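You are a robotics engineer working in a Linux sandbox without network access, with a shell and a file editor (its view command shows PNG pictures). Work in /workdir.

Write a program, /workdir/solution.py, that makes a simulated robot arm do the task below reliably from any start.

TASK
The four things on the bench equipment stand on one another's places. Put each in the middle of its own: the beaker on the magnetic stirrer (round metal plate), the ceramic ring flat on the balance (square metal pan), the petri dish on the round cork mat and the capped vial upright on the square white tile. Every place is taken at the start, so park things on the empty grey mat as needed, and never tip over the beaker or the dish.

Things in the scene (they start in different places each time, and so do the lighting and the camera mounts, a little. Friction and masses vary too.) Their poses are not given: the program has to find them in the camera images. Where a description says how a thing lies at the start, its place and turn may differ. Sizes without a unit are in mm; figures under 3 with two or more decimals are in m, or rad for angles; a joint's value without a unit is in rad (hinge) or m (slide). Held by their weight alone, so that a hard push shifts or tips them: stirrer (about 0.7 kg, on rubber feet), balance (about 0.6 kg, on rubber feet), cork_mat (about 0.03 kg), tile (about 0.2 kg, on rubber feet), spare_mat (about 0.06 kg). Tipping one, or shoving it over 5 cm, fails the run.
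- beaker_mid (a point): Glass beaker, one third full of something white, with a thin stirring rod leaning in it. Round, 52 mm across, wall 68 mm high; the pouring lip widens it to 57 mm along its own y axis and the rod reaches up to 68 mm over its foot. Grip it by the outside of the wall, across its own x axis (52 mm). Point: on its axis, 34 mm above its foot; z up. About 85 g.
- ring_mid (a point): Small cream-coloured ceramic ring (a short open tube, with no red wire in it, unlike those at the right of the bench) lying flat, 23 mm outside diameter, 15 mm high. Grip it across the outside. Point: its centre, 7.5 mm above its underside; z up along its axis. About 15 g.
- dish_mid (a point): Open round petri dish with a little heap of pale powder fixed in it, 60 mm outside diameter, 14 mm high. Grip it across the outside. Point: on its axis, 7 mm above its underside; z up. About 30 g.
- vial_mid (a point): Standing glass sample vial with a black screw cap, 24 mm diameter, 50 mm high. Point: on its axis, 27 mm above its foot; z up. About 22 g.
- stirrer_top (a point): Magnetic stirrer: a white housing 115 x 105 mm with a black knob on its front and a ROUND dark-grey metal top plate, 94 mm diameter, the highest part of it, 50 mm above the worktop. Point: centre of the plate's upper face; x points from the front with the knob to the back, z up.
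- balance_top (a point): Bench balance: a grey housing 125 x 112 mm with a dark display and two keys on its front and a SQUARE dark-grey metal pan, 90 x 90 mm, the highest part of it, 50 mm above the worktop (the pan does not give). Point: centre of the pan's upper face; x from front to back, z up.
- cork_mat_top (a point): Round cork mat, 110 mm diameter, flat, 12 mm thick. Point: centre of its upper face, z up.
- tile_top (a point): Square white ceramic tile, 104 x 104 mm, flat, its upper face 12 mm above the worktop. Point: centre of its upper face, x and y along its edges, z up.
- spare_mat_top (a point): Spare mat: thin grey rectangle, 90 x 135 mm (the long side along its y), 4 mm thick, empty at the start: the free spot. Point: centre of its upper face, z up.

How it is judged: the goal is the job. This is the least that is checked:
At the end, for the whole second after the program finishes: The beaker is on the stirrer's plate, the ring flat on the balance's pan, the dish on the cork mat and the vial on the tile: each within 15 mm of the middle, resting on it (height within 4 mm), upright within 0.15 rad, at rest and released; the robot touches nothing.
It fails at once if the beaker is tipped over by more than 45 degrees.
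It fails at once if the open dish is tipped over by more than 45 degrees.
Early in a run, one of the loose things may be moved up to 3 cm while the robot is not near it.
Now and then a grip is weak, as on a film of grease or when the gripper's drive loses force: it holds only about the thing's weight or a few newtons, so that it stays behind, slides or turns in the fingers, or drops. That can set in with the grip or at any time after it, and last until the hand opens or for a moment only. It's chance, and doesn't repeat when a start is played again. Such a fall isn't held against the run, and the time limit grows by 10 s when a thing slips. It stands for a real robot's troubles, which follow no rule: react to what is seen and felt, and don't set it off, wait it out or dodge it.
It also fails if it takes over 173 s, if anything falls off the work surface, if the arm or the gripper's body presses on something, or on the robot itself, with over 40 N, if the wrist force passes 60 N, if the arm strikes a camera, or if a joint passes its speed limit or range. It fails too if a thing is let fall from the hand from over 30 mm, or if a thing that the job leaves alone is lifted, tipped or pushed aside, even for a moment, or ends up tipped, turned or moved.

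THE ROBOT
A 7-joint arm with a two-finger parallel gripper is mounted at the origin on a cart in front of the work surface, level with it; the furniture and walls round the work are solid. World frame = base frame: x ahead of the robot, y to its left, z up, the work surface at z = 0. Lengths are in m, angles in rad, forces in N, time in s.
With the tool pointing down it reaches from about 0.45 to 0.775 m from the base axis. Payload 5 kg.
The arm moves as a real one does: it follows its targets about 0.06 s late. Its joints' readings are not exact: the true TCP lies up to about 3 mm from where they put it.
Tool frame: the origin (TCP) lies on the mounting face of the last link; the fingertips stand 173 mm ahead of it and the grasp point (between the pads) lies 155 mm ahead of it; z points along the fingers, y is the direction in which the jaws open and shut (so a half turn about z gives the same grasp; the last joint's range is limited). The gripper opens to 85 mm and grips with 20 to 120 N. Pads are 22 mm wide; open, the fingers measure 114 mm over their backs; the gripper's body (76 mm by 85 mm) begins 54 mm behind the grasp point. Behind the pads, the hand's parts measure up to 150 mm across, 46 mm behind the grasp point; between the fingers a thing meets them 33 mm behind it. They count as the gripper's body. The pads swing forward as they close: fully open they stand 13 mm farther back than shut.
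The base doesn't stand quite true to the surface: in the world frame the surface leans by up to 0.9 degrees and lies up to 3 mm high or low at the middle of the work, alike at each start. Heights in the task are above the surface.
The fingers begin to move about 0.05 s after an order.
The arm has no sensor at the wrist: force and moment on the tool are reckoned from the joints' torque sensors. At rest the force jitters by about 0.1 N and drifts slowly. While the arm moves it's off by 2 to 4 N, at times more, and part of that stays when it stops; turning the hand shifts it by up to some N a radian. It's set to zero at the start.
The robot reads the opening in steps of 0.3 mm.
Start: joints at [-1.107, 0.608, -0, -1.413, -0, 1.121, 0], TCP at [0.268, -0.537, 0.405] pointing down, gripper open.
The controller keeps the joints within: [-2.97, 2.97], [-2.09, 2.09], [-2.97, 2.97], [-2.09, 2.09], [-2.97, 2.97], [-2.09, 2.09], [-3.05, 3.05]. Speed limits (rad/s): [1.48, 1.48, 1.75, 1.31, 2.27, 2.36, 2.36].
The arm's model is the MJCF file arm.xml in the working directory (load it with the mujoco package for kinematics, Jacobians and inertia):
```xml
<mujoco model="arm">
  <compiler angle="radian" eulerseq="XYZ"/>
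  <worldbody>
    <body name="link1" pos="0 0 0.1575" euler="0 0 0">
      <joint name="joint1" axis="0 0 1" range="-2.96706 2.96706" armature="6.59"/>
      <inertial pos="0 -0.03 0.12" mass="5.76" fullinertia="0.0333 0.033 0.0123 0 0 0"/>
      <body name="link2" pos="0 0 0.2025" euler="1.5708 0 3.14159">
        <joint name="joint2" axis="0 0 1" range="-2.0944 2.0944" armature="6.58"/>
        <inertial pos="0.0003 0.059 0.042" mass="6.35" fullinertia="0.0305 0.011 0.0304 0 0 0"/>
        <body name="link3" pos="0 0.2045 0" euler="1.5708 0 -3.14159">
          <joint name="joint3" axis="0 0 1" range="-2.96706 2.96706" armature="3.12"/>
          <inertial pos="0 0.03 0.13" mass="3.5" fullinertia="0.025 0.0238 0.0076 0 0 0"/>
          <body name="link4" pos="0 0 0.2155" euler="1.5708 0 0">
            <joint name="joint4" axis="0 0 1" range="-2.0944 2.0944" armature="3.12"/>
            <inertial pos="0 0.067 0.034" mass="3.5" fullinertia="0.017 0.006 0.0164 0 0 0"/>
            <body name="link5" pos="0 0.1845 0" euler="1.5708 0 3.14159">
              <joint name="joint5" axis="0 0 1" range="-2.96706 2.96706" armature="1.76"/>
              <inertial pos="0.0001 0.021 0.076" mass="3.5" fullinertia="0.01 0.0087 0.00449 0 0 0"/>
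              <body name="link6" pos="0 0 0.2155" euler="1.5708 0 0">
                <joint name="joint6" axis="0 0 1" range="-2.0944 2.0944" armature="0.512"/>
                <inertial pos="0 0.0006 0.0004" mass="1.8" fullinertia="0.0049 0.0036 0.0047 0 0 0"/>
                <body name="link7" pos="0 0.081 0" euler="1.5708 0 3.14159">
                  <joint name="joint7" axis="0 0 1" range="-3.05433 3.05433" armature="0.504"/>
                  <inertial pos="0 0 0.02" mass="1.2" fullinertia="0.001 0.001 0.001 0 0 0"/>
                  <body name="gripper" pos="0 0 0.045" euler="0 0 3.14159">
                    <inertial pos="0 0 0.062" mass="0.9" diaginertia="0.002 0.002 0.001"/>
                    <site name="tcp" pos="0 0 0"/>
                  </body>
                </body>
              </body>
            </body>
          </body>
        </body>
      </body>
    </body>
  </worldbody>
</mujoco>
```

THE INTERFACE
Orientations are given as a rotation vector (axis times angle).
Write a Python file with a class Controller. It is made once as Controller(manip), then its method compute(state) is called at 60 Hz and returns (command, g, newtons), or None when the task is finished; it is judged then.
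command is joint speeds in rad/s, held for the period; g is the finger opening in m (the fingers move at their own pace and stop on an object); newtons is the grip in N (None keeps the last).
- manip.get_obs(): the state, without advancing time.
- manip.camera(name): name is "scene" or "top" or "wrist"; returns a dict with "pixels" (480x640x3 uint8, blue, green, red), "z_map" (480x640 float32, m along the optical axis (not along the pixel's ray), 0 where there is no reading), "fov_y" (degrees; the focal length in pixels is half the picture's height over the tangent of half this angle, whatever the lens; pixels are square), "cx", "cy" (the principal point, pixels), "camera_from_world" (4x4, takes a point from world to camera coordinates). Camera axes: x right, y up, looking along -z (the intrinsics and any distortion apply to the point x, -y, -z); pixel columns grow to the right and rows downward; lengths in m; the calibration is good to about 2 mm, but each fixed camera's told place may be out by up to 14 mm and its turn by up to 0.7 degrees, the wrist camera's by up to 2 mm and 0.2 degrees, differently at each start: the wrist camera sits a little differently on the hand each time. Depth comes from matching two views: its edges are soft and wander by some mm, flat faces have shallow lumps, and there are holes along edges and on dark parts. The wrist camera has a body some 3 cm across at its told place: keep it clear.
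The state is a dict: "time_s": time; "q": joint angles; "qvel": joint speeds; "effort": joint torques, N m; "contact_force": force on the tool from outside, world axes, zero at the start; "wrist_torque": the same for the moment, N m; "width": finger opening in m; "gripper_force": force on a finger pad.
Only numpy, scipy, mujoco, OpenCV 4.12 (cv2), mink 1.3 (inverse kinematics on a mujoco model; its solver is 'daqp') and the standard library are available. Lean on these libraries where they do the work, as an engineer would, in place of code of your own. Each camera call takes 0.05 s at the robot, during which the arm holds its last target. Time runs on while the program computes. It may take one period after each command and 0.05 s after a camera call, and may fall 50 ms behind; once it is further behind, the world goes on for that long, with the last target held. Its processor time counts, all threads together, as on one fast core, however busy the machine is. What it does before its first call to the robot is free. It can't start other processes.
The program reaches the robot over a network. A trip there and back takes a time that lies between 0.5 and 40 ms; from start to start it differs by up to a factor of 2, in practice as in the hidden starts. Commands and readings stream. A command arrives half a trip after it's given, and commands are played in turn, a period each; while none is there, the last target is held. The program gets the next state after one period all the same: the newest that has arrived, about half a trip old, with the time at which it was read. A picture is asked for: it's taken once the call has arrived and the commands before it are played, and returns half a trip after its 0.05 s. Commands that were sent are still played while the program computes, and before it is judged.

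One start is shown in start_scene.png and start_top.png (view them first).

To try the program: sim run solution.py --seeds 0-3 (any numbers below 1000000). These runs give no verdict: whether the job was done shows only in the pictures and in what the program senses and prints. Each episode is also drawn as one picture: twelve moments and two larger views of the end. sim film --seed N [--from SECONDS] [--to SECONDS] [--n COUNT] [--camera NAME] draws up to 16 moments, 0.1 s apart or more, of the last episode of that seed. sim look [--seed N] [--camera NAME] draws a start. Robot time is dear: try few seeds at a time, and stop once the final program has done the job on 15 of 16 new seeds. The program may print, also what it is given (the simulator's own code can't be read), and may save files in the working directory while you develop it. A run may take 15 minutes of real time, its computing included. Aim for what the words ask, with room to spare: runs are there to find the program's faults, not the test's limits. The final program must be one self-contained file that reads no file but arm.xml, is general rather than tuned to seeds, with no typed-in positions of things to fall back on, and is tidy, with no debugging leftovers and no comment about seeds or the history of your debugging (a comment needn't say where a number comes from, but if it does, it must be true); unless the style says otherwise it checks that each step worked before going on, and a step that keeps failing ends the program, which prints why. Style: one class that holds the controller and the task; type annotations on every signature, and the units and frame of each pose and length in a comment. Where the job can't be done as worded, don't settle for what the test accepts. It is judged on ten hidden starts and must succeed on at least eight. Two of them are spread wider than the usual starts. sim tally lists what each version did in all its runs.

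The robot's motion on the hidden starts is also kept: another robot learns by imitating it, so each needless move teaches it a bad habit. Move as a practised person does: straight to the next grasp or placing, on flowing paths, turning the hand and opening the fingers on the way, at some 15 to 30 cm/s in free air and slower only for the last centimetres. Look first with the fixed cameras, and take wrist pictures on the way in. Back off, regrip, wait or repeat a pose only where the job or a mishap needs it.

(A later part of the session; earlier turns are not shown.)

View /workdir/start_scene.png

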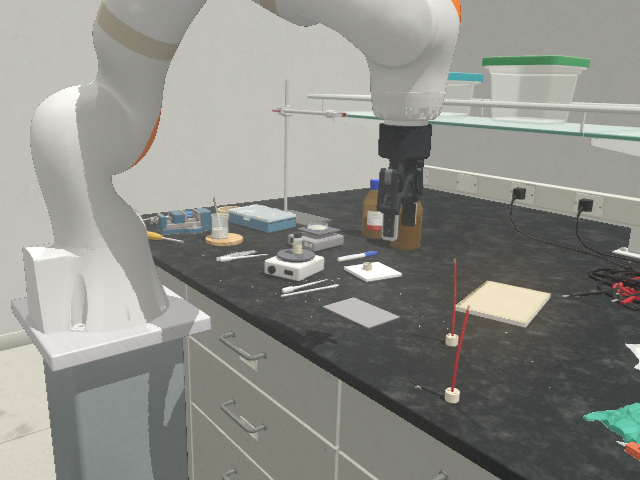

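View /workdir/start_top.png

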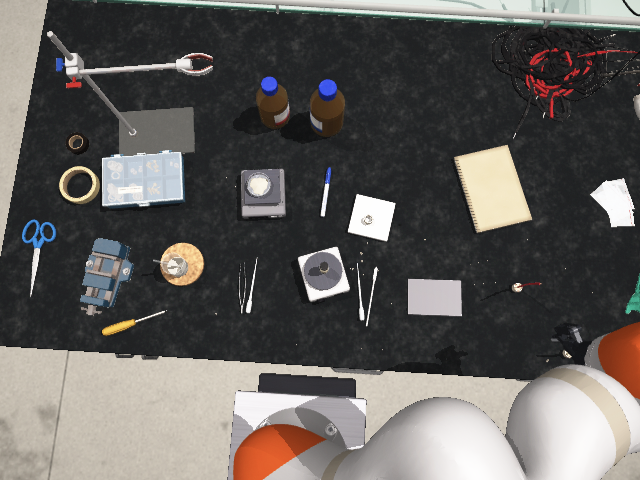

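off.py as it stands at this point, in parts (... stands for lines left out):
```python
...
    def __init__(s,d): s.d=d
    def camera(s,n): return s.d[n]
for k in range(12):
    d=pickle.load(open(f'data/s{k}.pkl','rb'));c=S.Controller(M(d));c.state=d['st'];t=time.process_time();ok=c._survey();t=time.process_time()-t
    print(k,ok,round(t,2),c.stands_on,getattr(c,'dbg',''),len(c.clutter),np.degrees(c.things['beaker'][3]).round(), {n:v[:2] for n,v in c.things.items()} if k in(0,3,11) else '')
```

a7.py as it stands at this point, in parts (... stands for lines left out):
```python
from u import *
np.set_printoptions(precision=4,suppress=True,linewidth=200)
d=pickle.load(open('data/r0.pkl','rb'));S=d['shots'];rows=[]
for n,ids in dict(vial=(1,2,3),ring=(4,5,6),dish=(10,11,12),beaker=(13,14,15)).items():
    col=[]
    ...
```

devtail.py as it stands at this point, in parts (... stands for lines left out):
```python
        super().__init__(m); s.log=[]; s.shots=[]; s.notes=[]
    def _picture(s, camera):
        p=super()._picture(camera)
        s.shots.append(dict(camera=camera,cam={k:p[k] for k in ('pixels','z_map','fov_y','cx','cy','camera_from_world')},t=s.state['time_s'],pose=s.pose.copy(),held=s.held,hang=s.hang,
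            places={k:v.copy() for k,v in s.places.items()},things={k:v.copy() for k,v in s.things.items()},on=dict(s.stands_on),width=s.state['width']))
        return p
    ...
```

```bash
cd /workdir; cat > solution.py <<'E'
"""Put a beaker, a ring, a dish and a vial each on its own place.

The top camera finds the places and tells what stands on each. Every move is one arch to the
thing and one arch to its place, with a wrist picture on the way in to each. A thing that slips
is looked for, gripped again and, if it has fallen over, stood up.

Unless a comment says otherwise, lengths are in m, angles in rad, forces in N and times in s, and
positions are in the world frame:
  * the "tip" is the point on the tool's axis where the shut fingertips end;
  * a hand pose is [x, y, z, yaw, pitch, opening]: the tip, the heading of the tool's x axis, the
    turn about the tool's y axis (0 points down) and the finger opening;
  * a place's pose is [x, y, z, yaw] of the middle of its upper face;
  * a thing's pose is [x, y, z, heading, tilt]: the middle of its foot, and which way and how far
    its axis leans. For the upright beaker the heading is that of its own y axis;
  * an obstacle is an upright post [x, y, z of its top, radius].
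"""
import itertools
from collections import deque
from typing import Any, Callable, Generator, Optional

import cv2
import mink
import mujoco
import numpy as np
from scipy.ndimage import gaussian_filter1d
from scipy.optimize import least_squares
from scipy.spatial.transform import Rotation

Array = np.ndarray
Picture = dict[str, Any]
Steps = Generator[Array, None, Any]  # yields joint speeds in rad/s, one set per period

PERIOD = 1 / 60  # s
ATTEMPTS = 5  # mishaps with one thing after which the program ends
CENTRED = 0.007  # m from the middle of a place within which a thing is left standing

# The things: m in the thing's own frame, heights above its foot.
HOME = {"beaker": "stirrer", "ring": "balance", "dish": "cork", "vial": "tile"}
DIAMETER = {"beaker": 0.052, "ring": 0.023, "dish": 0.060, "vial": 0.024}
HEIGHT = {"beaker": 0.068, "ring": 0.015, "dish": 0.014, "vial": 0.054}
TALLEST = {**HEIGHT, "beaker": 0.116}  # with the rod, as the cameras see it
GRIP_AT = {"beaker": 0.040, "ring": 0.0035, "dish": 0.0035, "vial": 0.020}  # of the fingertips
RIM = {"beaker": 0.053, "ring": 0.024, "dish": 0.062, "vial": 0.022}  # diameter in depth pictures
PROFILE = {  # the surface as a line of (radius, height) points, in mm
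    "beaker": [(0, 26), (24.3, 26), (24.3, 67.5), (25.3, 67.5), (25.3, 0), (0, 0)],
    "ring": [(8.7, 0), (8.7, 14.7), (11.3, 14.7), (11.3, 0), (8.7, 0)],
    "dish": [(0, 7.7), (6, 7.2), (22, 1.5), (28.3, 1.5), (28.3, 13.5), (29.8, 13.5), (29.8, 0)],
    "vial": [(0, 54.4), (10, 54.4), (10, 39), (12, 37), (12, 0), (0, 0)]}
UPRIGHT = {"beaker": 0.08, "ring": 0.25, "dish": 0.08, "vial": 0.08}  # rad of tilt taken as none
ROD_TO_LIP = np.radians(11.5)  # from the rod's heading to the beaker's y axis
TALL_AREA = {"beaker": 0.0026, "ring": 0.0, "dish": 0.0, "vial": 0.0006}  # m^2 seen from the top
PALE_AREA = {"ring": 0.0004, "dish": 0.0016}  # m^2 seen from the top on a dark plate
MARK = {  # a disc that stands out on the thing's own place: Lab weights, diameter, height
    "beaker": ((1, 0, 0), 0.046, 0.026), "ring": ((0.3, 0, 3), 0.024, 0.012),
    "dish": ((0, -2, -2), 0.050, 0.005), "vial": ((-1, 0, 0), 0.020, 0.054)}

# The places: m in the place's own frame. One size is a diameter, two are a rectangle's sides.
OUTLINE = {"stirrer": (0.094,), "balance": (0.090, 0.090), "cork": (0.110,),
           "tile": (0.104, 0.104), "spare": (0.090, 0.135)}
LEVEL = {"stirrer": 0.050, "balance": 0.050, "cork": 0.012, "tile": 0.012, "spare": 0.004}
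HOUSED = ("stirrer", "balance")
HOUSING = (0.120, 0.110)  # between the footprints of the two
HOUSING_RADIUS = 0.085

# The hand: m in the tool frame.
TIP = 0.173  # ahead of the TCP
MAX_OPENING = 0.085
PAD_HALF_WIDTH = 0.011
FINGER_GAP = 0.014  # between each pad and a thing while coming and going
HAND_BALLS = [(0, 0.052, -0.068, 0.025), (0, -0.052, -0.068, 0.025),  # x, y, z from tip; radius
              (0, 0, -0.105, 0.05), (0.066, -0.012, -0.142, 0.025),
              (0, 0, -0.215, 0.062), (0, 0, -0.299, 0.085)]
MAX_PITCH = np.radians(55)
GRIP, BUMP, TOUCH = 20.0, 14.0, 3.5  # N

# The motion of the tip.
CRUISE, CLOSING_IN, LOOKING, CREEP = 0.28, 0.17, 0.11, 0.008  # m/s
ACCELERATION = 0.8  # m/s^2
JOINT_SPEED = 0.7 * np.array([1.48, 1.48, 1.75, 1.31, 2.27, 2.36, 2.36])  # rad/s
PATH_METRIC = np.array([1, 1, 1, 0.15, 0.25, 0])  # m of path per unit of each hand pose entry
TURNS = np.radians(np.arange(-180, 181, 15))  # changes of yaw to choose from
MARGIN = 0.015  # m kept from obstacles
NEAREST = 0.45  # m from the base axis; paths bow outwards to keep this distance
REACH = (0.38, 0.81)  # m from the base axis within which things are looked for
OVERHEAD = 0.22  # m, a height of the tip that clears everything within reach


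class Controller:
    """Finds the places and the things on them, plans the moves and carries them out."""

    def __init__(self, manip: Any) -> None:
        self.manip = manip
        spec = mujoco.MjSpec.from_file("arm.xml")
        spec.body("gripper").add_site(name="tip", pos=[0, 0, TIP])
        model = spec.compile()
        self.arm = mink.Configuration(model)  # at the commanded joint angles
        self.trial_arm = mink.Configuration(model)
        self.tip_task = mink.FrameTask("tip", "site", position_cost=10.0, orientation_cost=1.0)
        self.elbow_task = mink.PostureTask(model, cost=[0, 0, 0.1, 0, 0, 0, 0])
        self.elbow_task.set_target(np.zeros(7))
        self.limits = [mink.ConfigurationLimit(model, gain=0.5, min_distance_from_limits=0.025)]

        self.state: dict[str, Any] = {}
        self.forces: deque[Array] = deque(maxlen=20)  # the latest readings, world axes
        self.pose = np.zeros(6)  # commanded hand pose
        self.speed = 0.0  # m/s along the path
        self.mount: Optional[Array] = None  # 4x4, wrist camera frame to tool axes at the tip
        self.held: Optional[str] = None
        self.held_foot = np.zeros(3)  # the held thing's foot from the tip, tool axes
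        self.held_axis = np.zeros(3)  # the held thing's axis, tool axes

        self.places: dict[str, Array] = {}
        self.measured: set[str] = set()  # places that the wrist camera has located
        self.things: dict[str, Array] = {}
        self.stands_on: dict[str, Optional[str]] = {}
        self.done: set[str] = set()  # things seen standing in the middle of their own places
        self.missing: set[str] = set()  # things to look for before they can be gripped
        self.clutter = np.zeros((0, 4))  # obstacles that the job leaves alone
        self.nearby = np.zeros((0, 4))  # obstacles round a thing that has fallen
        self.first_view: Picture = {}  # the top camera's picture of the start
        self.first_places: dict[str, Array] = {}  # the places' poses as the top camera sees them
        self.job = self._run()

    def compute(self, state: dict[str, Any]) -> Optional[tuple[Array, float, float]]:
        self.state = state
        self.forces.append(np.array(state["contact_force"]))
        command = next(self.job, None)
        if command is None:
            return None
        return command, 0.0 if self.held else float(self.pose[5]), GRIP

    def _say(self, text: str) -> None:
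        print(f"{self.state['time_s']:6.2f} s  {text}")

    # ---------------------------------------------------------------- the task

    def _run(self) -> Steps:
        self.arm.update(self.state["q"])
        hand = self.arm.get_transform_frame_to_world("tip", "site").as_matrix()
        self.pose = np.r_[hand[:3, 3], np.arctan2(hand[1, 0], hand[0, 0]), 0, MAX_OPENING]
        if not any(self._survey() for _ in range(ATTEMPTS)):
            self._say("giving up: the top camera does not show all five places")
            return
        mishaps = dict.fromkeys(HOME, 0)
        while moves := self._plan(self.stands_on, self.done, self.pose[:2])[1]:
            name, place = moves[0]
            self._say(f"{name} to {place}")
            while trouble := (yield from self._move(name, place)):
                self._say(f"{name}: {trouble}")
                mishaps[name] += 1
                if mishaps[name] >= ATTEMPTS:
                    self._say(f"giving up: moving the {name} keeps failing")
                    yield from self._rise(self._leaving_height() + MARGIN)
                    return
            self._recheck_done()
            if place == HOME[name]:
                self.done.add(name)
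        yield from self._rise(self._leaving_height() + MARGIN)
        self._say("all four things stand on their own places" if len(self.done) == len(HOME)
                  else "giving up: no place is free")

    def _plan(self, stands_on: dict[str, Optional[str]], done: set[str],
              start: Array) -> tuple[float, list[tuple[str, str]]]:
        """The shortest list of (thing, place) moves from xy `start`, after its length."""
        waiting = [name for name in HOME if name not in done]
        options = [(name, HOME[name]) for name in waiting
                   if all(stands_on[other] != HOME[name] for other in HOME if other != name)]
        if not options and "spare" not in stands_on.values():
            options = [(name, "spare") for name in waiting if stands_on[name]]
        plans = []
        for name, place in options:
            parked = stands_on[name] != self.stands_on[name]
            source = self.places["spare"][:2] if parked else self.things[name][:2]
            target = self.places[place][:2]
            length, rest = self._plan({**stands_on, name: place},
                                      done | {name} if place == HOME[name] else done, target)
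            length += np.linalg.norm(source - start) + np.linalg.norm(target - source)
            plans.append((length, [(name, place), *rest]))
        return min(plans, default=(0.0, []))

    def _move(self, name: str, place: str) -> Steps:
        """Try once to get a thing onto the middle of a place. Returns the trouble, if any."""
        if name in self.missing:
            if not (yield from self._search(name)):
                return "not found within reach"
            self.missing.remove(name)
            if self._settled(name, place):
                return None
        trouble = None if self.held else (yield from self._pick(name, place))
        if self.held:
            trouble = yield from self._put(name, place)
        if trouble and not self.held:
            self.missing.add(name)
        return trouble

    def _settled(self, name: str, place: str) -> bool:
        """Whether a thing was last seen upright in the middle of a place."""
        pose = self.things[name]
        return bool(pose[4] == 0 and np.linalg.norm(pose[:3] - self.places[place][:3]) < CENTRED)

    def _pick(self, name: str, place: str) -> Steps:
        """Go to a thing, locate it on the way in and grip it, unless it is on `place` already."""
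        goal = self._grasp_pose(name)
        entry = self._top(name) + MARGIN
        path = self._arch(goal, entry, name)
        look = self._look_index(path, entry - goal[2] + (0.11 if name == "beaker" else 0.07))
        if not (yield from self._follow(path[:look + 1], self._bumped, CRUISE, LOOKING)):
            return "bumped on the way to it"
        if not self._locate(name, self._wrist_picture(), 0.06):
            self.speed = 0.0
            return "not where it was"
        if self._settled(name, place):
            self.speed = 0.0
            return None
        path = self._bend(path[look:], self._grasp_pose(name), self._top(name) + MARGIN)
        if not (yield from self._follow(path, self._bumped, CLOSING_IN)):
            return "bumped while reaching round it"

        self.held = name
        self._note_grip(self.pose[:3], self._rotation(self.pose), self.things[name])
        widths: deque[float] = deque(maxlen=4)
        for _ in range(round(1.5 / PERIOD)):
            yield self._step(self.pose)[0]
            widths.append(self.state["width"])
            if widths[-1] < self.pose[5] - 0.005 and widths[0] - widths[-1] < 0.0005:
                break
        self.forces.clear()
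        self.nearby = np.zeros((0, 4))
        if abs(self.state["width"] - DIAMETER[name]) > 0.006:
            self.held = None
            return f"the fingers shut to {1000 * self.state['width']:.0f} mm"
        return None

    def _put(self, name: str, place: str) -> Steps:
        """Carry the held thing to a place, set it down and see that it stands there."""
        goal = self._setting_pose(name, place)
        path = self._arch(goal, goal[2] + 0.012, name)
        room = max(HEIGHT[name] - GRIP_AT[name] + 0.006, 0.025)  # for the thing to have slid down
        look = np.flatnonzero(path[:, 2] >= min(goal[2] + room, path[:, 2].max()))[-1]
        if not (yield from self._follow(path[:look + 1], self._lost_or_bumped, CRUISE, LOOKING)):
            return (yield from self._carry_trouble(name))

        picture = self._wrist_picture()
        self._refine_place(place, picture)
        self._check_grip(name, picture)
        goal = self._setting_pose(name, place)
        above = goal + [0, 0, 0.0015, 0, 0, 0]
        if np.linalg.norm((goal - path[-1]) * PATH_METRIC) < 0.012:
            path = self._bend(path[look:], above, goal[2] + 0.006)
        else:
            self.speed = 0.0
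            path = self._arch(above, goal[2] + 0.012, name)
        if not (yield from self._follow(path, self._lost_or_bumped, LOOKING, CREEP)) and (
                self._lost() or np.linalg.norm(self.pose[:3] - goal[:3]) > room / 2):
            return (yield from self._carry_trouble(name))
        down = np.array([self.pose, self.pose - [0, 0, 0.0045, 0, 0, 0]])
        yield from self._follow(down, self._touched, CREEP)

        self._let_go(name)
        for _ in range(round(1.0 / PERIOD)):
            yield self._step(self.pose)[0]
            if self.state["width"] > DIAMETER[name] + FINGER_GAP:
                break
        self.forces.clear()
        if not self._locate(name, self._wrist_picture(), 0.03):
            return "not seen after setting it down"
        return None if self._settled(name, place) else "not yet upright in the middle"

    def _carry_trouble(self, name: str) -> Steps:
        """React to a carry that was cut short, and return why it was."""
        if self._lost():
            self._let_go(name)
            return "slipped from the fingers"
        yield from self._rise(self.pose[2] + 0.03)
        return "bumped while carrying it"

    def _let_go(self, name: str) -> None:
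        """Open the fingers, and note where the thing was when they last held it."""
        rotation = self._rotation(self.pose)
        self.things[name] = self._thing_pose(self.pose[:3] + rotation @ self.held_foot,
                                             rotation @ self.held_axis)
        self.stands_on[name] = self._place_under(self.things[name])
        self.held = None

    def _search(self, name: str) -> Steps:
        """Look for a thing: under the hand, behind it, then where the top camera shows a change."""
        last = self.things[name].copy()
        posts = self._obstacles(name)
        under = posts[np.linalg.norm(posts[:, :2] - last[:2], axis=1) < posts[:, 3] + 0.02]
        low = min(np.max(under[:, 2], initial=0) + TALLEST[name] + 0.04, OVERHEAD)
        yield from self._rise(low)
        if self._locate(name, self._wrist_picture(), 0.15):
            return True
        behind = last[:2] - 0.1 * np.array([np.cos(self.pose[3]), np.sin(self.pose[3])])
        for spot in itertools.chain([behind], self._new_spots(last[:2])):
            self.things[name][:2] = spot
            radius = np.linalg.norm(spot)
            view = np.r_[spot * np.clip(radius, NEAREST, 0.72) / radius, OVERHEAD,
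                         self.pose[3], 0, MAX_OPENING]
            path = self._arch(self._best_turn(view, view[3] + TURNS, name), OVERHEAD, name)
            yield from self._follow(path, self._bumped)
            if self._locate(name, self._wrist_picture(), 0.25):
                return True
        self.things[name] = last
        return False

    # ---------------------------------------------------------------- grasps and set-downs

    @staticmethod
    def _axis(thing: Array) -> Array:
        """The unit vector from a thing's foot to its top."""
        heading, tilt = thing[3:]
        return np.array([np.sin(tilt) * np.cos(heading), np.sin(tilt) * np.sin(heading),
                         np.cos(tilt)])

    @staticmethod
    def _thing_pose(foot: Array, axis: Array) -> Array:
        return np.r_[foot, np.arctan2(axis[1], axis[0]), np.arccos(np.clip(axis[2], -1, 1))]

    def _top(self, name: str) -> float:
        """The z of a thing's highest point."""
        _, _, foot, _, tilt = self.things[name]
        return foot + TALLEST[name] * max(np.cos(tilt), 0) + DIAMETER[name] / 2 * np.sin(tilt)

    @staticmethod
    def _swing(opening: float) -> float:
        """How far the fingertips stand behind the tip at a finger opening."""
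        return 0.0572 - float(np.sqrt(0.0575 ** 2 - (opening / 2 - 0.0055) ** 2))

    def _note_grip(self, tip: Array, rotation: Array, thing: Array) -> None:
        """Keep a thing's pose relative to a hand; the pads centre it along the tool's y axis."""
        self.held_foot = (thing[:3] - tip) @ rotation * [1, 0, 1]
        axis = self._axis(thing) @ rotation * [1, 0, 1]
        self.held_axis = axis / np.linalg.norm(axis)

    def _grasp_pose(self, name: str) -> Array:
        """The hand pose in which to shut the fingers on a thing."""
        thing = self.things[name]
        heading, tilt = thing[3:]
        opening = min(DIAMETER[name] + 2 * FINGER_GAP, MAX_OPENING)
        swing = self._swing(DIAMETER[name])
        if tilt == 0:
            pose = np.r_[thing[:3] + [0, 0, GRIP_AT[name] - swing], 0, 0, opening]
            yaws = heading + np.pi * np.arange(-2, 3) if name == "beaker" else self.pose[3] + TURNS
            return self._best_turn(pose, yaws, name)

        # The hand leans towards a tilted thing's top, so that it can turn the thing upright.
        axis = self._axis(thing)
        downhill = self._axis(thing + [0, 0, 0, 0, np.pi / 2])
        poses, costs = [], []
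        for lean, cost in ((min(tilt, np.pi / 4), 0), (min(tilt, np.pi / 4) * 0.7, 1), (0.0, 4)):
            skew = tilt - lean  # between the tool's axis and the thing's
            if skew > 1.2:
                tip = thing[:3] + axis * HEIGHT[name] / 2 + downhill * 0.0085
            else:
                depth = min(DIAMETER[name] / 2 - 0.0025 - PAD_HALF_WIDTH * np.sin(lean), 0.008)
                tip = (thing[:3] + downhill * depth * np.sin(tilt) ** 2
                       + axis * (GRIP_AT[name] + PAD_HALF_WIDTH * np.sin(skew) * 0.8))
            for half_turns in range(-2, 3):
                pose = np.r_[tip, heading + np.pi * half_turns,
                             lean if half_turns % 2 else -lean, opening]
                pose[:3] += swing * self._rotation(pose)[:, 2]
                poses.append(pose)
                costs.append(cost)
        return self._best_pose(np.array(poses), np.array(costs), name)

    def _setting_pose(self, name: str, place: str) -> Array:
        """The hand pose in which the held thing rests on the middle of a place."""
        upright = np.arctan2(self.held_axis[0], -self.held_axis[2])  # the pitch that stands it up
        pitch = reach_pitch = np.clip(upright, -MAX_PITCH, MAX_PITCH)
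        rest, middle = self.held_foot, self.places[place][:3].copy()
        if abs(upright) > MAX_PITCH + 0.15 and name in ("ring", "vial"):
            # Out of the hand's range: lay it down, pointing so that the next grasp can lean.
            pitch = upright - np.sign(upright) * np.pi / 2
            reach_pitch = -np.sign(upright) * np.pi / 4
            rest = self.held_foot + self.held_axis * HEIGHT[name] / 2
            middle[2] += DIAMETER[name] / 2
        else:
            middle[2] += DIAMETER[name] / 2 * np.sin(abs(upright - pitch))
        opening = min(DIAMETER[name] + 2 * FINGER_GAP, MAX_OPENING)
        pose = self._best_turn(np.r_[middle - [0, 0, -0.02], 0, reach_pitch, opening],
                               self.pose[3] + TURNS, name)
        pose[4] = pitch
        pose[:3] = middle - self._rotation(pose) @ rest
        lowest = PAD_HALF_WIDTH * abs(np.sin(pitch)) - self._swing(DIAMETER[name]) * np.cos(pitch)
        pose[2] = max(pose[2], self.places[place][2] + lowest + 0.001)
        return pose

    def _best_turn(self, pose: Array, yaws: Array, name: str) -> Array:
        """A hand pose with the best of several yaws."""
        poses = np.tile(pose, (len(yaws), 1))
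        poses[:, 3] = yaws
        return self._best_pose(poses, np.zeros(len(yaws)), name)

    def _best_pose(self, poses: Array, costs: Array, name: str) -> Array:
        """The hand pose that the arm can take with little turning, well clear of obstacles."""
        posts = self._obstacles(name)
        beside = np.linalg.norm(posts[:, :2] - poses[0, :2], axis=1) > posts[:, 3] - 0.02
        posts = np.vstack([posts[beside], self.nearby])
        costs = costs + np.abs(poses[:, 3] - self.pose[3]) + 150 * self._intrusion(poses, posts)
        ranked = poses[np.argsort(costs)]
        return next(filter(self._reachable, ranked), ranked[0])

    def _reachable(self, pose: Array) -> bool:
        """Whether the arm gets to a hand pose clear of its limits and with its wrist bent."""
        if abs(pose[3] - np.arctan2(pose[1], pose[0])) > 2.5:  # the last joint's range
            return False
        if abs(pose[4]) < 0.1:
            return True
        self.trial_arm.update(self.arm.q)
        bow = self._bow(self.pose, pose)
        for share in np.minimum(np.linspace(0, 1.2, 25), 1):
            step = self.pose + share * (pose - self.pose) + 4 * share * (1 - share) * bow
            self.trial_arm.integrate_inplace(self._solve(self.trial_arm, step), PERIOD)
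            if self.trial_arm.q[5] < 0.25:
                return False
        spare_range = self.arm.model.jnt_range[:, 1] - np.abs(self.trial_arm.q)
        return bool(np.linalg.norm(self.tip_task.compute_error(self.trial_arm)) < 0.003
                    and spare_range.min() > 0.06 and self.trial_arm.q[3] < -0.35)

    # ---------------------------------------------------------------- what is felt

    def _push(self) -> Array:
        """The recent change of the force on the tool, in which the reading's drift drops out."""
        if len(self.forces) < self.forces.maxlen:
            return np.zeros(3)
        forces = np.array(self.forces)
        return forces[-2:].mean(axis=0) - np.median(forces[:10], axis=0)

    def _bumped(self) -> bool:
        return bool(np.linalg.norm(self._push()) > BUMP)

    def _touched(self) -> bool:
        return bool(self._push()[2] > TOUCH)

    def _lost(self) -> bool:
        return self.state["width"] < 0.7 * DIAMETER[self.held]

    def _lost_or_bumped(self) -> bool:
        return self._lost() or self._bumped()

    # ---------------------------------------------------------------- motion

    @staticmethod
    def _rotation(pose: Array) -> Array:
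        """The matrix from tool axes to world axes, for one hand pose or a row of them."""
        angles = np.stack([pose[..., 4], np.full_like(pose[..., 4], np.pi), pose[..., 3]], axis=-1)
        return Rotation.from_euler("yxz", angles).as_matrix()

    def _solve(self, arm: mink.Configuration, pose: Array) -> Array:
        """The joint speeds (rad/s) that take an arm to a nearby hand pose in one period."""
        self.tip_task.set_target(mink.SE3.from_rotation_and_translation(
            mink.SO3.from_matrix(self._rotation(pose)), pose[:3]))
        return mink.solve_ik(arm, [self.tip_task, self.elbow_task], PERIOD, "daqp",
                             damping=1e-4, limits=self.limits)

    def _step(self, pose: Array) -> tuple[Array, float]:
        """Command a hand pose. Returns the joint speeds and their share of JOINT_SPEED."""
        self.pose = pose
        command = self._solve(self.arm, pose)
        load = float(np.max(np.abs(command) / JOINT_SPEED))
        command /= max(load / 1.2, 1)
        self.arm.integrate_inplace(command, PERIOD)
        return command, load

    @staticmethod
    def _resample(path: Array, spacing: float) -> tuple[Array, Array]:
        """Hand poses at even steps along a path, and the distance covered at each."""
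        marks = np.r_[0, np.cumsum(np.linalg.norm(np.diff(path * PATH_METRIC, axis=0), axis=1))]
        even = np.linspace(0, marks[-1], int(marks[-1] / spacing) + 3)
        return np.column_stack([np.interp(even, marks, entry) for entry in path.T]), even

    def _follow(self, path: Array, stop: Optional[Callable[[], bool]] = None,
                top_speed: float = CRUISE, end_speed: float = 0.0) -> Steps:
        """Move along hand poses, slowing for bends. Returns False if `stop` cut the move short."""
        path, marks = self._resample(path, 0.001)
        if marks[-1] < 1e-5:
            return True
        direction = np.gradient(path * PATH_METRIC, marks[1], axis=0)
        curvature = np.linalg.norm(
            gaussian_filter1d(direction, 4, axis=0, order=1, mode="nearest"), axis=1) / marks[1]
        squares = np.minimum(1.5 * ACCELERATION / (curvature + 1e-6), top_speed ** 2)
        squares[-1] = min(squares[-1], end_speed ** 2)
        braking = 2 * ACCELERATION * marks
        squares = np.minimum.accumulate((squares + braking)[::-1])[::-1] - braking
        covered, joint_cap = 0.0, np.inf
        while covered < marks[-1]:
            if stop and stop():
                self.speed = 0.0
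                return False
            allowed = np.sqrt(max(np.interp(covered + self.speed * PERIOD / 2, marks, squares), 0))
            self.speed = max(min(self.speed + ACCELERATION * PERIOD, allowed, joint_cap), 0.005)
            covered += self.speed * PERIOD
            command, load = self._step(np.array([np.interp(covered, marks, row) for row in path.T]))
            joint_cap = self.speed / max(load, 1e-3)
            yield command
        self.speed = min(self.speed, end_speed)
        return True

    def _rise(self, height: float) -> Steps:
        """Lift the tip straight up to z = `height`, if it is lower."""
        lift = [0, 0, max(height - self.pose[2], 0), 0, 0, 0]
        yield from self._follow(np.array([self.pose, self.pose + lift]))

    def _leaving_height(self) -> float:
        """The z up to which the tip must go straight up before it can curve away."""
        if self.held:
            return self.pose[2] + 0.01
        return max([self.pose[2], *(self._top(name) for name, thing in self.things.items()
                                    if np.linalg.norm(thing[:2] - self.pose[:2]) < 0.05)])

    @staticmethod
    def _bow(start: Array, goal: Array) -> Array:
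        """The shift of the hand pose halfway between two others that keeps it off the base."""
        line = np.linspace(start[:2], goal[:2], 21)
        radii = np.linalg.norm(line, axis=1)
        short = max(min(NEAREST, radii[0], radii[-1]) - radii.min(), 0)
        return np.r_[short * line[10] / radii[10], 0, 0, 0, 0]

    def _arch(self, goal: Array, entry: float, name: str) -> Array:
        """A low clear path up, over and down to `goal`, vertical below z = `entry`."""
        start = self.pose
        span = np.linalg.norm(goal[:2] - start[:2])
        ends = np.array([self._leaving_height(), entry])  # z where the path starts and ends curving
        rises = min(0.04, 0.4 * span) * np.array([ends[0] > start[2], entry < OVERHEAD])
        if self.held and abs(goal[4] - start[4]) > 0.3:  # room for the thing to swing
            ends += np.linalg.norm(self.held_foot)
        corner = min(0.12 / max(span, 1e-6), 0.5)  # the share of the span that a curve takes up
        t = np.linspace(0, 1, 25)[:, None]
        bezier = np.hstack([(1 - t) ** 2, 2 * t * (1 - t), t ** 2])
        posts, bow = self._obstacles(name), self._bow(start, goal)
        for _ in range(25):
            first, last = np.column_stack([[0, 1], ends + rises])  # [share of the span, z]
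            up = bezier @ [[0, ends[0]], first, first + corner * (last - first)]
            down = bezier @ [last + corner * (first - last), last, [1, ends[1]]]
            share, z = np.vstack([[0, start[2]], up, np.linspace(up[-1], down[0], 25)[1:-1],
                                  down, [1, goal[2]]]).T
            path = start + np.outer(share, goal - start) + np.outer(4 * share * (1 - share), bow)
            path[:, 2] = z
            path[:, 5] = np.interp(share, [0.02, 0.3], [start[5], goal[5]])
            between = np.flatnonzero(np.minimum(share, 1 - share) * span > 0.03)
            if not len(between):
                break
            depth = self._intrusion(path[between], posts)
            if depth.max() < 0.002:
                break
            worst = share[between[depth.argmax()]]
            lift = np.clip(depth.max(), 0.006, 0.015) * np.array([1 - worst, worst])
            ends = np.maximum(np.minimum(ends + lift, OVERHEAD - rises), ends)
        return self._resample(path, 0.001)[0]

    @staticmethod
    def _look_index(path: Array, distance: float) -> int:
        """Where on a path its end is within `distance`, and not hidden behind the fingers."""
        ahead = path[-1, :3] - path[:, :3]
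        outward = ahead[:, 0] * np.cos(path[:, 3]) + ahead[:, 1] * np.sin(path[:, 3])
        aside = np.linalg.norm(ahead[:, :2], axis=1)
        return int(np.argmax((aside - ahead[:, 2] < distance) & (outward > -0.008)
                             & (aside <= max(aside[0] / 2, 0.02))))

    @staticmethod
    def _bend(path: Array, goal: Array, entry: float) -> Array:
        """Steer the rest of a path over to a corrected `goal` before it sinks below z = `entry`."""
        marks = np.r_[0, np.cumsum(np.linalg.norm(np.diff(path[:, :3], axis=0), axis=1))]
        whole = max(marks[-1], 1e-6)
        early = max(whole - (entry - goal[2]), whole / 4)
        spans = [early, early, whole, (early + whole) / 2, early, early]
        t = np.minimum(marks[:, None] / spans, 1)
        return np.vstack([path + t * t * (3 - 2 * t) * (goal - path[-1]), goal])

    def _obstacles(self, without: str) -> Array:
        """Everything on the bench but one thing."""
        posts = [[*pose[:3], HOUSING_RADIUS if place in HOUSED else 0.06]
                 for place, pose in self.places.items()]
        posts += [[*pose[:2], self._top(name), DIAMETER[name] / 2 + 0.008]
                  for name, pose in self.things.items() if name != without]
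        return np.vstack([posts, self.clutter])

    def _intrusion(self, poses: Array, posts: Array) -> Array:
        """For each hand pose, how deep obstacles reach into the margin round the hand's parts."""
        finger = poses[:, 5].max() / 2 + 0.007
        parts = np.array([(0, finger, -0.013, 0.013), (0, -finger, -0.013, 0.013), *HAND_BALLS])
        rotations = self._rotation(poses)
        centres = poses[:, None, :3] + parts[:, :3] @ rotations.transpose(0, 2, 1)
        radii, bottoms = parts[:, 3], centres[..., 2] - parts[:, 3]
        if self.held:
            radius = DIAMETER[self.held] / 2
            foot = poses[:, :3] + rotations @ self.held_foot
            sag = (HEIGHT[self.held] - GRIP_AT[self.held]) / 3  # in case it slides
            sag += radius * np.linalg.norm((rotations @ self.held_axis)[:, :2], axis=1)
            centres = np.concatenate([centres, foot[:, None]], axis=1)
            radii, bottoms = np.r_[radii, radius], np.column_stack([bottoms, foot[:, 2] - sag])
        near = np.all((posts[:, :2] > centres[..., :2].min(axis=(0, 1)) - 0.12)
                      & (posts[:, :2] < centres[..., :2].max(axis=(0, 1)) + 0.12), axis=1)
        x, y, top, radius = posts[near & (posts[:, 2] > bottoms.min() - MARGIN)].T
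        apart = np.sqrt((centres[..., :1] - x) ** 2 + (centres[..., 1:2] - y) ** 2)
        depth = np.minimum(radii[:, None] + radius - apart, top - bottoms[..., None]) + MARGIN
        return depth.max(axis=2, initial=0).sum(axis=1)

    # ---------------------------------------------------------------- pictures

    def _picture(self, camera: str) -> Picture:
        """A picture, to which are added "focal" (pixels), "points" (a world point or NaN for each
        pixel) and "bench" (the worktop as z = bench . [x, y, 1])."""
        picture = dict(self.manip.camera(camera))
        depth = np.where(picture["z_map"] > 0, picture["z_map"], np.float32(np.nan))
        rows, columns = depth.shape
        focal = rows / 2 / np.tan(np.radians(picture["fov_y"]) / 2)
        right = np.float32((np.arange(columns) - picture["cx"]) / focal)
        up = np.float32((picture["cy"] - np.arange(rows)[:, None]) / focal)
        points = cv2.transform(cv2.merge([right * depth, up * depth, -depth]),
                               np.linalg.inv(picture["camera_from_world"])[:3])
        x, y, z = np.float64(points[::8, ::8].reshape(-1, 3).T)
        design, bench = np.column_stack([x, y, np.ones_like(x)]), np.zeros(3)
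        for tolerance in (0.03, 0.012, 0.006, 0.004, 0.003, 0.002):
            flat = (np.abs(design @ bench - z) < tolerance) & (np.hypot(x, y) < 0.95)
            bench = np.linalg.lstsq(design[flat], z[flat], rcond=None)[0]
        return {**picture, "focal": focal, "points": points, "bench": bench}

    def _wrist_picture(self) -> Picture:
        """A wrist picture without the hand's own points; "hand" is its 4x4 pose at the tip."""
        picture = self._picture("wrist")
        camera = np.linalg.inv(picture["camera_from_world"])
        if self.mount is None:
            hand = self.arm.get_transform_frame_to_world("tip", "site").as_matrix()
            self.mount = np.linalg.inv(hand) @ camera
        from_world = self.mount @ picture["camera_from_world"]
        x, y, z = cv2.split(cv2.transform(picture["points"], from_world[:3]))
        fingers = (z < 0.002) & (np.abs(y) > self.state["width"] / 2 - 0.002)
        own = (fingers | (z < -0.055)) & (np.abs(x) < 0.022) & (np.abs(y) < 0.085)
        picture["points"][cv2.dilate(np.uint8(own), np.ones((5, 5))) > 0] = np.nan
        return {**picture, "hand": np.linalg.inv(from_world)}

    @staticmethod
    def _bench(picture: Picture, x: Array, y: Array) -> Array:
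        """The worktop's z at (x, y), as a picture shows it."""
        return picture["bench"][0] * x + picture["bench"][1] * y + picture["bench"][2]

    def _heights(self, picture: Picture) -> Array:
        """Each pixel's height above the worktop; 0 where there is no reading."""
        x, y, z = cv2.split(picture["points"])
        return np.nan_to_num(np.float32(z - self._bench(picture, x, y)))

    @staticmethod
    def _sample(picture: Picture, image: Array, x: Array, y: Array, z: Array) -> Array:
        """An image's values where the world points (x, y, z) appear in the picture."""
        right, up, back = (row[0] * x + row[1] * y + row[2] * z + row[3]
                           for row in picture["camera_from_world"][:3])
        columns = picture["cx"] - picture["focal"] * right / back
        rows = picture["cy"] + picture["focal"] * up / back
        return cv2.remap(np.float32(image), np.float32(columns), np.float32(rows), cv2.INTER_LINEAR)

    @staticmethod
    def _grid(middle: Array, half: float, cell: float) -> Array:
        """The x and y of the cells of a square round xy `middle`."""
        return np.mgrid[-half:half:cell, -half:half:cell] + middle[:2, None, None]

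    @staticmethod
    def _outside(x: Array, y: Array, outline: tuple[float, ...], yaw: float) -> Array:
        """How far offsets (x, y) from an outline's middle lie outside it; negative inside."""
        if len(outline) == 1:
            return np.hypot(x, y) - outline[0] / 2
        cos, sin = np.cos(yaw), np.sin(yaw)
        return np.maximum(np.abs(cos * x + sin * y) - outline[0] / 2,
                          np.abs(cos * y - sin * x) - outline[1] / 2)

    def _match(self, feature: Array, grid: Array, allowed: Array, outline: tuple[float, ...],
               yaws: Array, bands: tuple[float, float]) -> tuple[float, Array]:
        """Find the outline with the most of a feature just inside and the least just outside.

        `grid` holds the x and y of the feature's cells, `allowed` marks those where the middle may
        lie, and `bands` are the widths compared. Returns the contrast and [x, y, yaw].
        """
        cell = grid[0, 1, 0] - grid[0, 0, 0]
        half = int((np.linalg.norm(outline) / 2 + 1.5 * bands[1]) / cell) + 1
        x, y = np.mgrid[-half:half + 1, -half:half + 1] * cell
        left, top, width, height = cv2.boundingRect(np.uint8(allowed))
        window = np.s_[top:top + height, left:left + width]
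        padded = np.pad(np.float32(feature), half)
        padded = padded[top:top + height + 2 * half, left:left + width + 2 * half]
        found = []
        for yaw in yaws if len(outline) == 2 else [0.0]:
            beyond = self._outside(x, y, outline, yaw)
            inner, outer = (beyond <= 0) & (beyond > -bands[0]), (beyond > 0) & (beyond < bands[1])
            kernel = np.float32(inner / inner.sum() - outer / outer.sum())
            scores = cv2.matchTemplate(padded, kernel, cv2.TM_CCORR)
            best = np.where(allowed[window], scores, -np.inf).argmax()
            found.append((scores.flat[best], grid[0][window].flat[best],
                          grid[1][window].flat[best], yaw))
        score, *pose = max(found)
        return float(score), np.array(pose)

    @staticmethod
    def _posts(points: Array, cell: float) -> Array:
        """Obstacles that stand for the highest of some points in each cell of a grid."""
        points = points[np.argsort(-points[:, 2])]
        highest = np.unique(np.round(points[:, :2] / cell) @ [10000, 1], return_index=True)[1]
        return np.column_stack([points[highest], np.full(len(highest), cell)])

    # ---------------------------------------------------------------- the top camera

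    def _survey(self) -> bool:
        """Find the places, what stands on each, and the clutter. Returns False if it cannot."""
        wrist, top = self._wrist_picture(), self._picture("top")
        heights = cv2.medianBlur(self._heights(top), 3)
        if not self._find_places(top, heights):
            return False
        self.first_view = top
        self.first_places = {place: pose.copy() for place, pose in self.places.items()}
        self._find_things(top, heights)
        self.clutter = np.vstack([self._find_clutter(top, heights),
                                  self._find_clutter(wrist, self._heights(wrist))])
        return True

    def _find_places(self, picture: Picture, heights: Array) -> bool:
        """Match each place's outline against its height or colour in the top picture."""
        grid = np.mgrid[0.15:0.92:0.003, -0.66:0.66:0.003]
        ground = self._bench(picture, *grid)
        allowed = (np.hypot(*grid) > REACH[0]) & (np.hypot(*grid) < REACH[1]) & (grid[0] > 0.2)
        hue, saturation, value = cv2.split(cv2.cvtColor(picture["pixels"], cv2.COLOR_BGR2HSV))
        bright = value / np.median(value[np.abs(heights) < 0.004])  # against the worktop
        raised = np.clip((heights - 0.015) / 0.015, 0, 1)
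        pale = (saturation < 60) & (np.abs(heights) < 0.03)
        features = {"box 1": raised, "box 2": raised,
                    "cork": (hue < 30) & (saturation > 60) & (bright > 2),
                    "tile": pale & (bright > 3.5), "spare": pale & (bright > 1.9)}
        found = {}
        for name, feature in features.items():
            flat = self._sample(picture, feature, *grid, ground + LEVEL.get(name, 0.04))
            yaws = np.radians(np.arange(0, 180 if name == "spare" else 90, 7.5))
            score, found[name] = self._match(flat, grid, allowed, OUTLINE.get(name, HOUSING),
                                             yaws, (0.02, 0.012))
            if score < 0.45:
                return False
            allowed &= np.hypot(grid[0] - found[name][0], grid[1] - found[name][1]) > 0.1

        shade = -self._sample(picture, value, *grid, ground + LEVEL["stirrer"])
        plates = {}
        for box, place in itertools.product(("box 1", "box 2"), HOUSED):
            near = np.hypot(grid[0] - found[box][0], grid[1] - found[box][1]) < 0.02
            plates[box, place] = self._match(shade, grid, near, OUTLINE[place], found[box][2:],
                                             (0.008, 0.006))
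        round_first = plates["box 1", "stirrer"][0] > plates["box 2", "stirrer"][0]
        found["stirrer"] = plates["box 1" if round_first else "box 2", "stirrer"][1]
        found["balance"] = plates["box 2" if round_first else "box 1", "balance"][1]
        self.places = {place: np.insert(found[place], 2, LEVEL[place]) for place in OUTLINE}
        return True

    def _find_things(self, picture: Picture, heights: Array) -> None:
        """Tell the things apart by how much of a place stands tall or else differs in colour."""
        colours = cv2.cvtColor(picture["pixels"], cv2.COLOR_BGR2Lab)
        points = np.dstack([picture["points"][..., :2], heights])[heights > 0.02]
        pixel, cell = np.median(picture["z_map"]) / picture["focal"], 0.003
        tall, odd, misfit = {}, {}, {}
        for place in HOME.values():
            x, y, level, yaw = self.places[place]
            beyond = self._outside(points[:, 0] - x, points[:, 1] - y, OUTLINE[place], yaw)
            tall[place] = points[(beyond < 0.006) & (points[:, 2] > level + 0.018)]
            grid = self._grid(self.places[place], 0.08, cell)
            face = self._outside(grid[0] - x, grid[1] - y, OUTLINE[place], yaw) < -0.005
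            seen = self._sample(picture, colours, *grid, self._bench(picture, x, y) + level + 0.008)
            contrast = np.linalg.norm((seen - np.median(seen[face], axis=0)) * [1, 3, 3], axis=2)
            odd[place] = grid[:, face & (contrast > 0.6 * np.percentile(contrast[face], 99))].T
            for name in HOME:
                misfit[name, place] = abs(pixel * len(tall[place]) ** 0.5 - TALL_AREA[name] ** 0.5)
                if name in PALE_AREA and place in HOUSED:
                    misfit[name, place] += abs(cell * len(odd[place]) ** 0.5
                                               - PALE_AREA[name] ** 0.5) / 2
        _, order = min((sum(misfit[pair] for pair in zip(HOME, order)), order)
                       for order in itertools.permutations(HOME.values())
                       if all(HOME[name] != place for name, place in zip(HOME, order)))
        self.stands_on = dict(zip(HOME, order))
        for name, place in self.stands_on.items():
            spots = tall[place] if TALL_AREA[name] else odd[place]
            middle = np.median(spots[:, :2], axis=0) if len(spots) else self.places[place][:2]
            self.things[name] = np.r_[middle, LEVEL[place], 0, 0]
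        spots = tall[self.stands_on["beaker"]]
        rod = (spots[np.argsort(spots[:, 2])[-15:], :2] - self.things["beaker"][:2]).sum(axis=0)
        self.things["beaker"][3] = np.arctan2(rod[1], rod[0]) + ROD_TO_LIP

    @staticmethod
    def _arm_pixels(heights: Array) -> Array:
        """The pixels on or beside anything higher than the things, which is mostly the arm."""
        return cv2.dilate(np.uint8(heights > 0.2), np.ones((13, 13))) > 0

    def _find_clutter(self, picture: Picture, heights: Array) -> Array:
        """Whatever stands up from the worktop away from the places, as obstacles."""
        standing = (heights > 0.02) & ~self._arm_pixels(heights)
        points = np.dstack([picture["points"][..., :2], heights])[standing]
        keep = (np.linalg.norm(points[:, :2], axis=1) < 0.95) & (points[:, 0] > 0.2)
        for pose in self.places.values():
            keep &= np.linalg.norm(points[:, :2] - pose[:2], axis=1) > 0.11
        return self._posts(points[keep], 0.02)

    def _recheck_done(self) -> None:
        """Take up again any finished thing that the top camera shows to have been shifted."""
        if not self.done:
            return
        picture = self._picture("top")
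        colours = cv2.cvtColor(picture["pixels"], cv2.COLOR_BGR2Lab)
        arm = self._arm_pixels(self._heights(picture)) | (picture["z_map"] == 0)
        for name in sorted(self.done):
            weights, diameter, height = MARK[name]
            x, y, level, _ = self.first_places[HOME[name]]
            grid = self._grid(np.array([x, y]), 0.08, 0.002)
            z = self._bench(self.first_view, x, y) + level + height
            near = np.hypot(grid[0] - x, grid[1] - y) < 0.034
            if self._sample(picture, arm, *grid, z)[near].mean() > 0.15:
                continue
            feature = self._sample(picture, colours, *grid, z) @ np.float32(weights)
            contrast, found = self._match(feature, grid, near, (diameter,), np.zeros(1),
                                          (0.012, 0.006))
            offset = found[:2] - [x, y]
            self._say(f"  DBG recheck {name} {contrast:.0f} {np.round(offset * 1000)}")
            if np.linalg.norm(offset) > 0.009 or contrast < 10:
                self._say(f"{name}: seems to have been shifted")
                self.things[name][:2] += offset
                self.done.remove(name)

    def _new_spots(self, near: Array) -> Generator[Array, None, None]:
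        """The xy of pale spots that were bare worktop at the start, nearest to xy `near` first."""
        picture = self._picture("top")
        before, now = (view["pixels"].max(axis=2) for view in (self.first_view, picture))
        heights, dark = self._heights(picture), np.percentile(before, 30)
        new = (cv2.dilate(before, np.ones((3, 3))) < 2 * dark) & (now > 2.3 * dark)
        new &= (np.abs(heights) < 0.08) & ~self._arm_pixels(heights) & (picture["z_map"] > 0)
        count, labels, stats, _ = cv2.connectedComponentsWithStats(np.uint8(new))
        spots = np.array([picture["points"][labels == label, :2].mean(axis=0)
                          for label in range(1, count)
                          if stats[label, cv2.CC_STAT_AREA] >= 12]).reshape(-1, 2)
        spots = spots[np.linalg.norm(spots, axis=1) < REACH[1]]
        yield from spots[np.argsort(np.linalg.norm(spots - near, axis=1))[:2]]

    # ---------------------------------------------------------------- the wrist camera

    def _refine_place(self, place: str, picture: Picture) -> None:
        """Fit a place's height and outline in a wrist picture, if enough of it shows."""
        for other in set(self.places) - self.measured:
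            self.places[other][2] = self._bench(picture, *self.places[other][:2]) + LEVEL[other]
        x, y, z, yaw = self.places[place]
        grid = self._grid(self.places[place], 0.12, 0.0015)
        depths = np.ascontiguousarray(picture["points"][..., 2])
        seen = self._sample(picture, depths, *grid, z)
        face = self._outside(grid[0] - x, grid[1] - y, OUTLINE[place], yaw) < -0.005
        for tolerance in (0.004, 0.0015):
            level = face & (np.abs(seen - z) < tolerance)
            if level.sum() < 300:
                return
            z = float(np.median(seen[level]))
        above = self._sample(picture, depths, *grid, z) - z
        step = min(LEVEL[place] / 2, 0.003)
        feature = np.float32(np.abs(above) < step) - (above <= -step)  # 0 where it is hidden
        score, found = self._match(feature, grid, np.hypot(grid[0] - x, grid[1] - y) < 0.05,
                                   OUTLINE[place], yaw + np.radians(np.arange(-9, 10, 3)),
                                   (0.006, 0.006))
        self._say(f"  DBG {place} {score:.2f} {np.round(1000*(np.insert(found,2,z)-self.places[place])[:3],1)}")
        if score < 0.7:
            return
        if not self.measured:  # the top camera is out by about as much everywhere
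            for pose in (*self.places.values(), *self.things.values()):
                pose[:2] += found[:2] - [x, y]
        self.places[place] = np.insert(found, 2, z)
        self.measured.add(place)

    def _place_under(self, thing: Array) -> Optional[str]:
        for place, (x, y, _, yaw) in self.places.items():
            if self._outside(thing[0] - x, thing[1] - y, OUTLINE[place], yaw) < 0:
                return place
        return None

    def _ground(self, picture: Picture, points: Array) -> Array:
        """The z of the worktop, housing or place beneath each of some points."""
        x, y, z = points.T
        ground = self._bench(picture, x, y)
        for place, (middle_x, middle_y, level, yaw) in self.places.items():
            dx, dy = x - middle_x, y - middle_y
            if np.min(dx * dx + dy * dy, initial=1) > 0.01:
                continue
            if place in HOUSED:
                ground[(np.hypot(dx, dy) < HOUSING_RADIUS + 0.008)
                       & (z > level - 0.016)] = level - 0.008
            ground[self._outside(dx, dy, OUTLINE[place], yaw) < 0.003] = level
        return ground

    @staticmethod
    def _crop(picture: Picture, middle: Array, half: float) -> Array:
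        """The points of a picture in a square round xy `middle`."""
        x, y, _ = cv2.split(picture["points"])
        inside = (np.abs(x - float(middle[0])) < half) & (np.abs(y - float(middle[1])) < half)
        return picture["points"][inside]

    @staticmethod
    def _off_surface(name: str, points: Array, foot: Array, axis: Array) -> Array:
        """The distance of points from the surface of a thing with this foot and axis."""
        offsets = points - foot
        along = offsets @ axis
        radius = np.sqrt(np.maximum(np.sum(offsets ** 2, axis=1) - along ** 2, 0))
        corners = np.array(PROFILE[name]) @ [0.001, 0.001j]  # radius + i height
        starts, sides = corners[:-1], np.diff(corners)
        relative = (radius + 1j * along)[:, None] - starts
        return np.abs(relative - np.clip((relative / sides).real, 0, 1) * sides).min(axis=1)

    def _fit_shape(self, name: str, points: Array, guess: Array) -> tuple[float, Array]:
        """Fit a thing's pose to the points round a guess. Returns the share that fit, and it."""
        axis, half = self._axis(guess), HEIGHT[name] / 2
        middle = guess[:3] + half * axis
        points = points[np.linalg.norm(points - middle, axis=1)
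                        < np.hypot(half, DIAMETER[name] / 2) + 0.008]
        if len(points) < 60:
            return 0.0, guess
        points = points[np.linspace(0, len(points) - 1, min(len(points), 300), dtype=int)]
        sideways = np.linalg.svd(axis[None])[2][1:]

        def foot_and_axis(change: Array) -> tuple[Array, Array]:
            turned = axis + change[3:] @ sideways / 25
            turned /= np.linalg.norm(turned)
            return middle + change[:3] / 1000 - half * turned, turned

        def misfit(change: Array) -> Array:  # mm
            return 1000 * self._off_surface(name, points, *foot_and_axis(change))

        fit = least_squares(misfit, np.zeros(5), loss="cauchy", f_scale=1.0, ftol=3e-3, max_nfev=25)
        return float(np.mean(fit.fun < 1.5)), self._thing_pose(*foot_and_axis(fit.x))

    def _guesses(self, name: str, points: Array, relief: Array, picture: Picture,
                 half: float) -> Generator[Array, None, None]:
        """Rough poses of a thing near its last one: upright first, then on its side."""
        cell = 0.0015
        grid = self._grid(self.things[name], half + 0.04, cell)
        edges = [np.r_[row, row[-1] + cell] - cell / 2 for row in (grid[0, :, 0], grid[1, 0])]
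        allowed = np.hypot(grid[0] - self.things[name][0], grid[1] - self.things[name][1]) < half
        height, diameter = HEIGHT[name], DIAMETER[name]
        shapes = [(0.0, max(height - 0.01, 0.007), height + 0.012, (RIM[name],), 0.004)]
        if name != "dish":
            shapes.append((np.pi / 2, 0.72 * diameter, diameter + 0.012,
                           (height, 0.85 * diameter), 0.03))
        for tilt, low, high, outline, band in shapes:
            tops = points[(relief > low) & (relief < high)]
            filled = np.histogram2d(tops[:, 0], tops[:, 1], edges)[0] > 0
            score, (x, y, yaw) = self._match(filled, grid, allowed, outline,
                                             np.radians(np.arange(0, 180, 15)), (band, 0.006))
            self._say(f"  DBG {name} template {tilt:.1f} {score:.2f}")
            if score < 0.2:
                continue
            close = np.hypot(tops[:, 0] - x, tops[:, 1] - y) < max(outline) / 2
            top = np.percentile(tops[close, 2], 75)
            if not tilt:
                yield np.array([x, y, top - height + 0.001, 0, 0])
                continue
            along = np.array([np.cos(yaw), np.sin(yaw)]) * height / 2
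            ends = np.array([[x, y] - 0.7 * along, [x, y] + 0.7 * along])
            first, second = self._sample(picture, picture["pixels"], *ends.T[:, None], top)[0]
            if first.sum() < second.sum():  # the pale end is the foot
                along, yaw = -along, yaw + np.pi
            yield np.r_[[x, y] - along, top - diameter / 2 + 0.001, yaw, tilt]

    def _locate(self, name: str, picture: Picture, half: float) -> bool:
        """Find a thing within `half` of where it last was, and the place under it."""
        if self.stands_on[name]:
            self._refine_place(self.stands_on[name], picture)
        points = self._crop(picture, self.things[name], half + 0.04)
        relief = points[:, 2] - self._ground(picture, points)
        own = relief > 0.004
        for other, pose in self.things.items():
            if other != name:
                own &= np.linalg.norm(points[:, :2] - pose[:2], axis=1) > DIAMETER[other] / 2 + 0.004
        points, relief = points[own], relief[own]
        best, pose = 0.45, None
        for guess in self._guesses(name, points, relief, picture, half):
            score, fitted = self._fit_shape(name, points, guess)
            self._say(f"  DBG {name} fit {score:.2f} {np.round(1000*(fitted-self.things[name])[:3],1)} tilt {fitted[4]:.2f}")
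            if score > best and REACH[0] < np.linalg.norm(fitted[:2]) < REACH[1]:
                best, pose = score, fitted
                if score > 0.65 and fitted[4] < UPRIGHT[name]:
                    break
        if pose is None:
            return False

        if pose[4] < UPRIGHT[name]:
            pose[:2] += self._axis(pose)[:2] * HEIGHT[name] / 2
            pose[3:] = self.things[name][3], 0
            ground = self._ground(picture, pose[None, :3])[0]
            if abs(pose[2] - ground) < 0.004:
                pose[2] = ground
            offsets = points - pose[:3]
            rod = offsets[(offsets[:, 2] > 0.078) & (np.linalg.norm(offsets[:, :2], axis=1) < 0.036)]
            if name == "beaker" and len(rod) > 10:
                pose[3] = np.arctan2(np.median(rod[:, 1]), np.median(rod[:, 0])) + ROD_TO_LIP
        self.things[name] = pose
        self.stands_on[name] = self._place_under(pose)
        self.nearby = np.zeros((0, 4))
        if pose[4] or not self.stands_on[name]:
            around = self._crop(picture, pose, 0.1)[::5]
            axis = self._axis(pose)
            apart = np.linalg.norm(np.cross(around - pose[:3], axis), axis=1)
            standing = around[:, 2] > min(pose[2], self._top(name) - DIAMETER[name]) + 0.005
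            self.nearby = self._posts(around[standing & (apart > DIAMETER[name] / 2 + 0.008)], 0.005)
        return True

    def _check_grip(self, name: str, picture: Picture) -> None:
        """See whether the held thing has slid or turned in the fingers, and note it if so."""
        tip, rotation = picture["hand"][:3, 3], picture["hand"][:3, :3]
        points = self._crop(picture, tip, 0.06)
        points = points[np.abs((points - tip) @ rotation[:, 1]) < 0.42 * DIAMETER[name]]
        points = points[points[:, 2] > self._ground(picture, points) + 0.004]
        expected = self._thing_pose(tip + rotation @ self.held_foot, rotation @ self.held_axis)
        best, pose = 0.45, expected
        depth = HEIGHT[name] - GRIP_AT[name]
        for slide, turn in itertools.product((0, 0.4 * depth, 0.8 * depth), (0, 0.6, -0.6)):
            turned = rotation @ Rotation.from_euler("y", turn).as_matrix()
            guess = self._thing_pose(tip + turned @ (self.held_foot - slide * self.held_axis),
                                     turned @ self.held_axis)
            score, fitted = self._fit_shape(name, points, guess)
            self._say(f"  DBG grip {name} {score:.2f} {np.round(1000*(fitted-expected)[:3]@rotation,1)} {np.arccos(min(1,self._axis(fitted)@self._axis(expected))):.2f}")
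            if score > best:
                best, pose = score, fitted
            if best > 0.65:
                break
        if self._axis(pose) @ self._axis(expected) > np.cos(UPRIGHT[name]):
            pose[:3] += (self._axis(pose) - self._axis(expected)) * HEIGHT[name] / 2
            pose[3:] = expected[3:]
            if np.linalg.norm((pose - expected)[:3] @ rotation * [0.5, 0, 1]) < 0.0015:
                return
        self._say(f"{name}: has moved in the fingers")
        self._note_grip(tip, rotation, pose)
E
sed -i 's/,hang=s.hang,/,hf=s.held_foot.copy(),ha=s.held_axis.copy(),/' devtail.py
cat > off.py <<'E'
import pickle,time,numpy as np,importlib,solution as S
np.set_printoptions(precision=3,suppress=True,linewidth=200)
class M:
    def __init__(s,d): s.d=d
    def camera(s,n): return s.d[n]
def make(k):
    d=pickle.load(open(f'data/s{k}.pkl','rb'));c=S.Controller(M(d));c.state=d['st'];c.arm.update(d['st']['q']);t=time.process_time();ok=c._survey();t=time.process_time()-t
    return c,ok,t
if __name__=='__main__':
  for k in range(12):
    c,ok,t=make(k);C=c.clutter
    print(k,ok,round(t,2),list(c.stands_on.values()),len(C),np.degrees(c.things['beaker'][3]).round(),C[(C[:,1]<-.42)&(C[:,0]<.6)&(C[:,2]>.1),:3].round(2).tolist())
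  c,_,_=make(0);d=pickle.load(open('data/r0.pkl','rb'))
  names=['vial']*3+['ring']*3+['vial']*3+['dish']*3+['beaker']*3+['dish']*3;pl=['spare','balance','tile','spare','stirrer','cork']
  for i,s in enumerate(d['shots'][1:]):
    n=names[i];c.manip.d['wrist']=s['cam'];c.state={'width':s['width'],'time_s':s['t']};c.pose=s['pose'];t=time.process_time();p=c._wrist_picture();t1=time.process_time()
    if i%3==0: print('locate',c._locate(n,p,.06),c.things[n],len(c.nearby))
    elif i%3==1:
        c.held=n;c.held_foot=np.array([0,0,s['hang']]);c.held_axis=np.array([0,0,-1.]);c._refine_place(pl[i//3],p);c._check_grip(n,p)
    else: c._let_go(n);print('after',c._locate(n,p,.03),c._settled(n,pl[i//3]))
    print('                              cpu',round(t1-t,3),round(time.process_time()-t1,3))
E
OMP_NUM_THREADS=1 OPENBLAS_NUM_THREADS=1 python off.py
```

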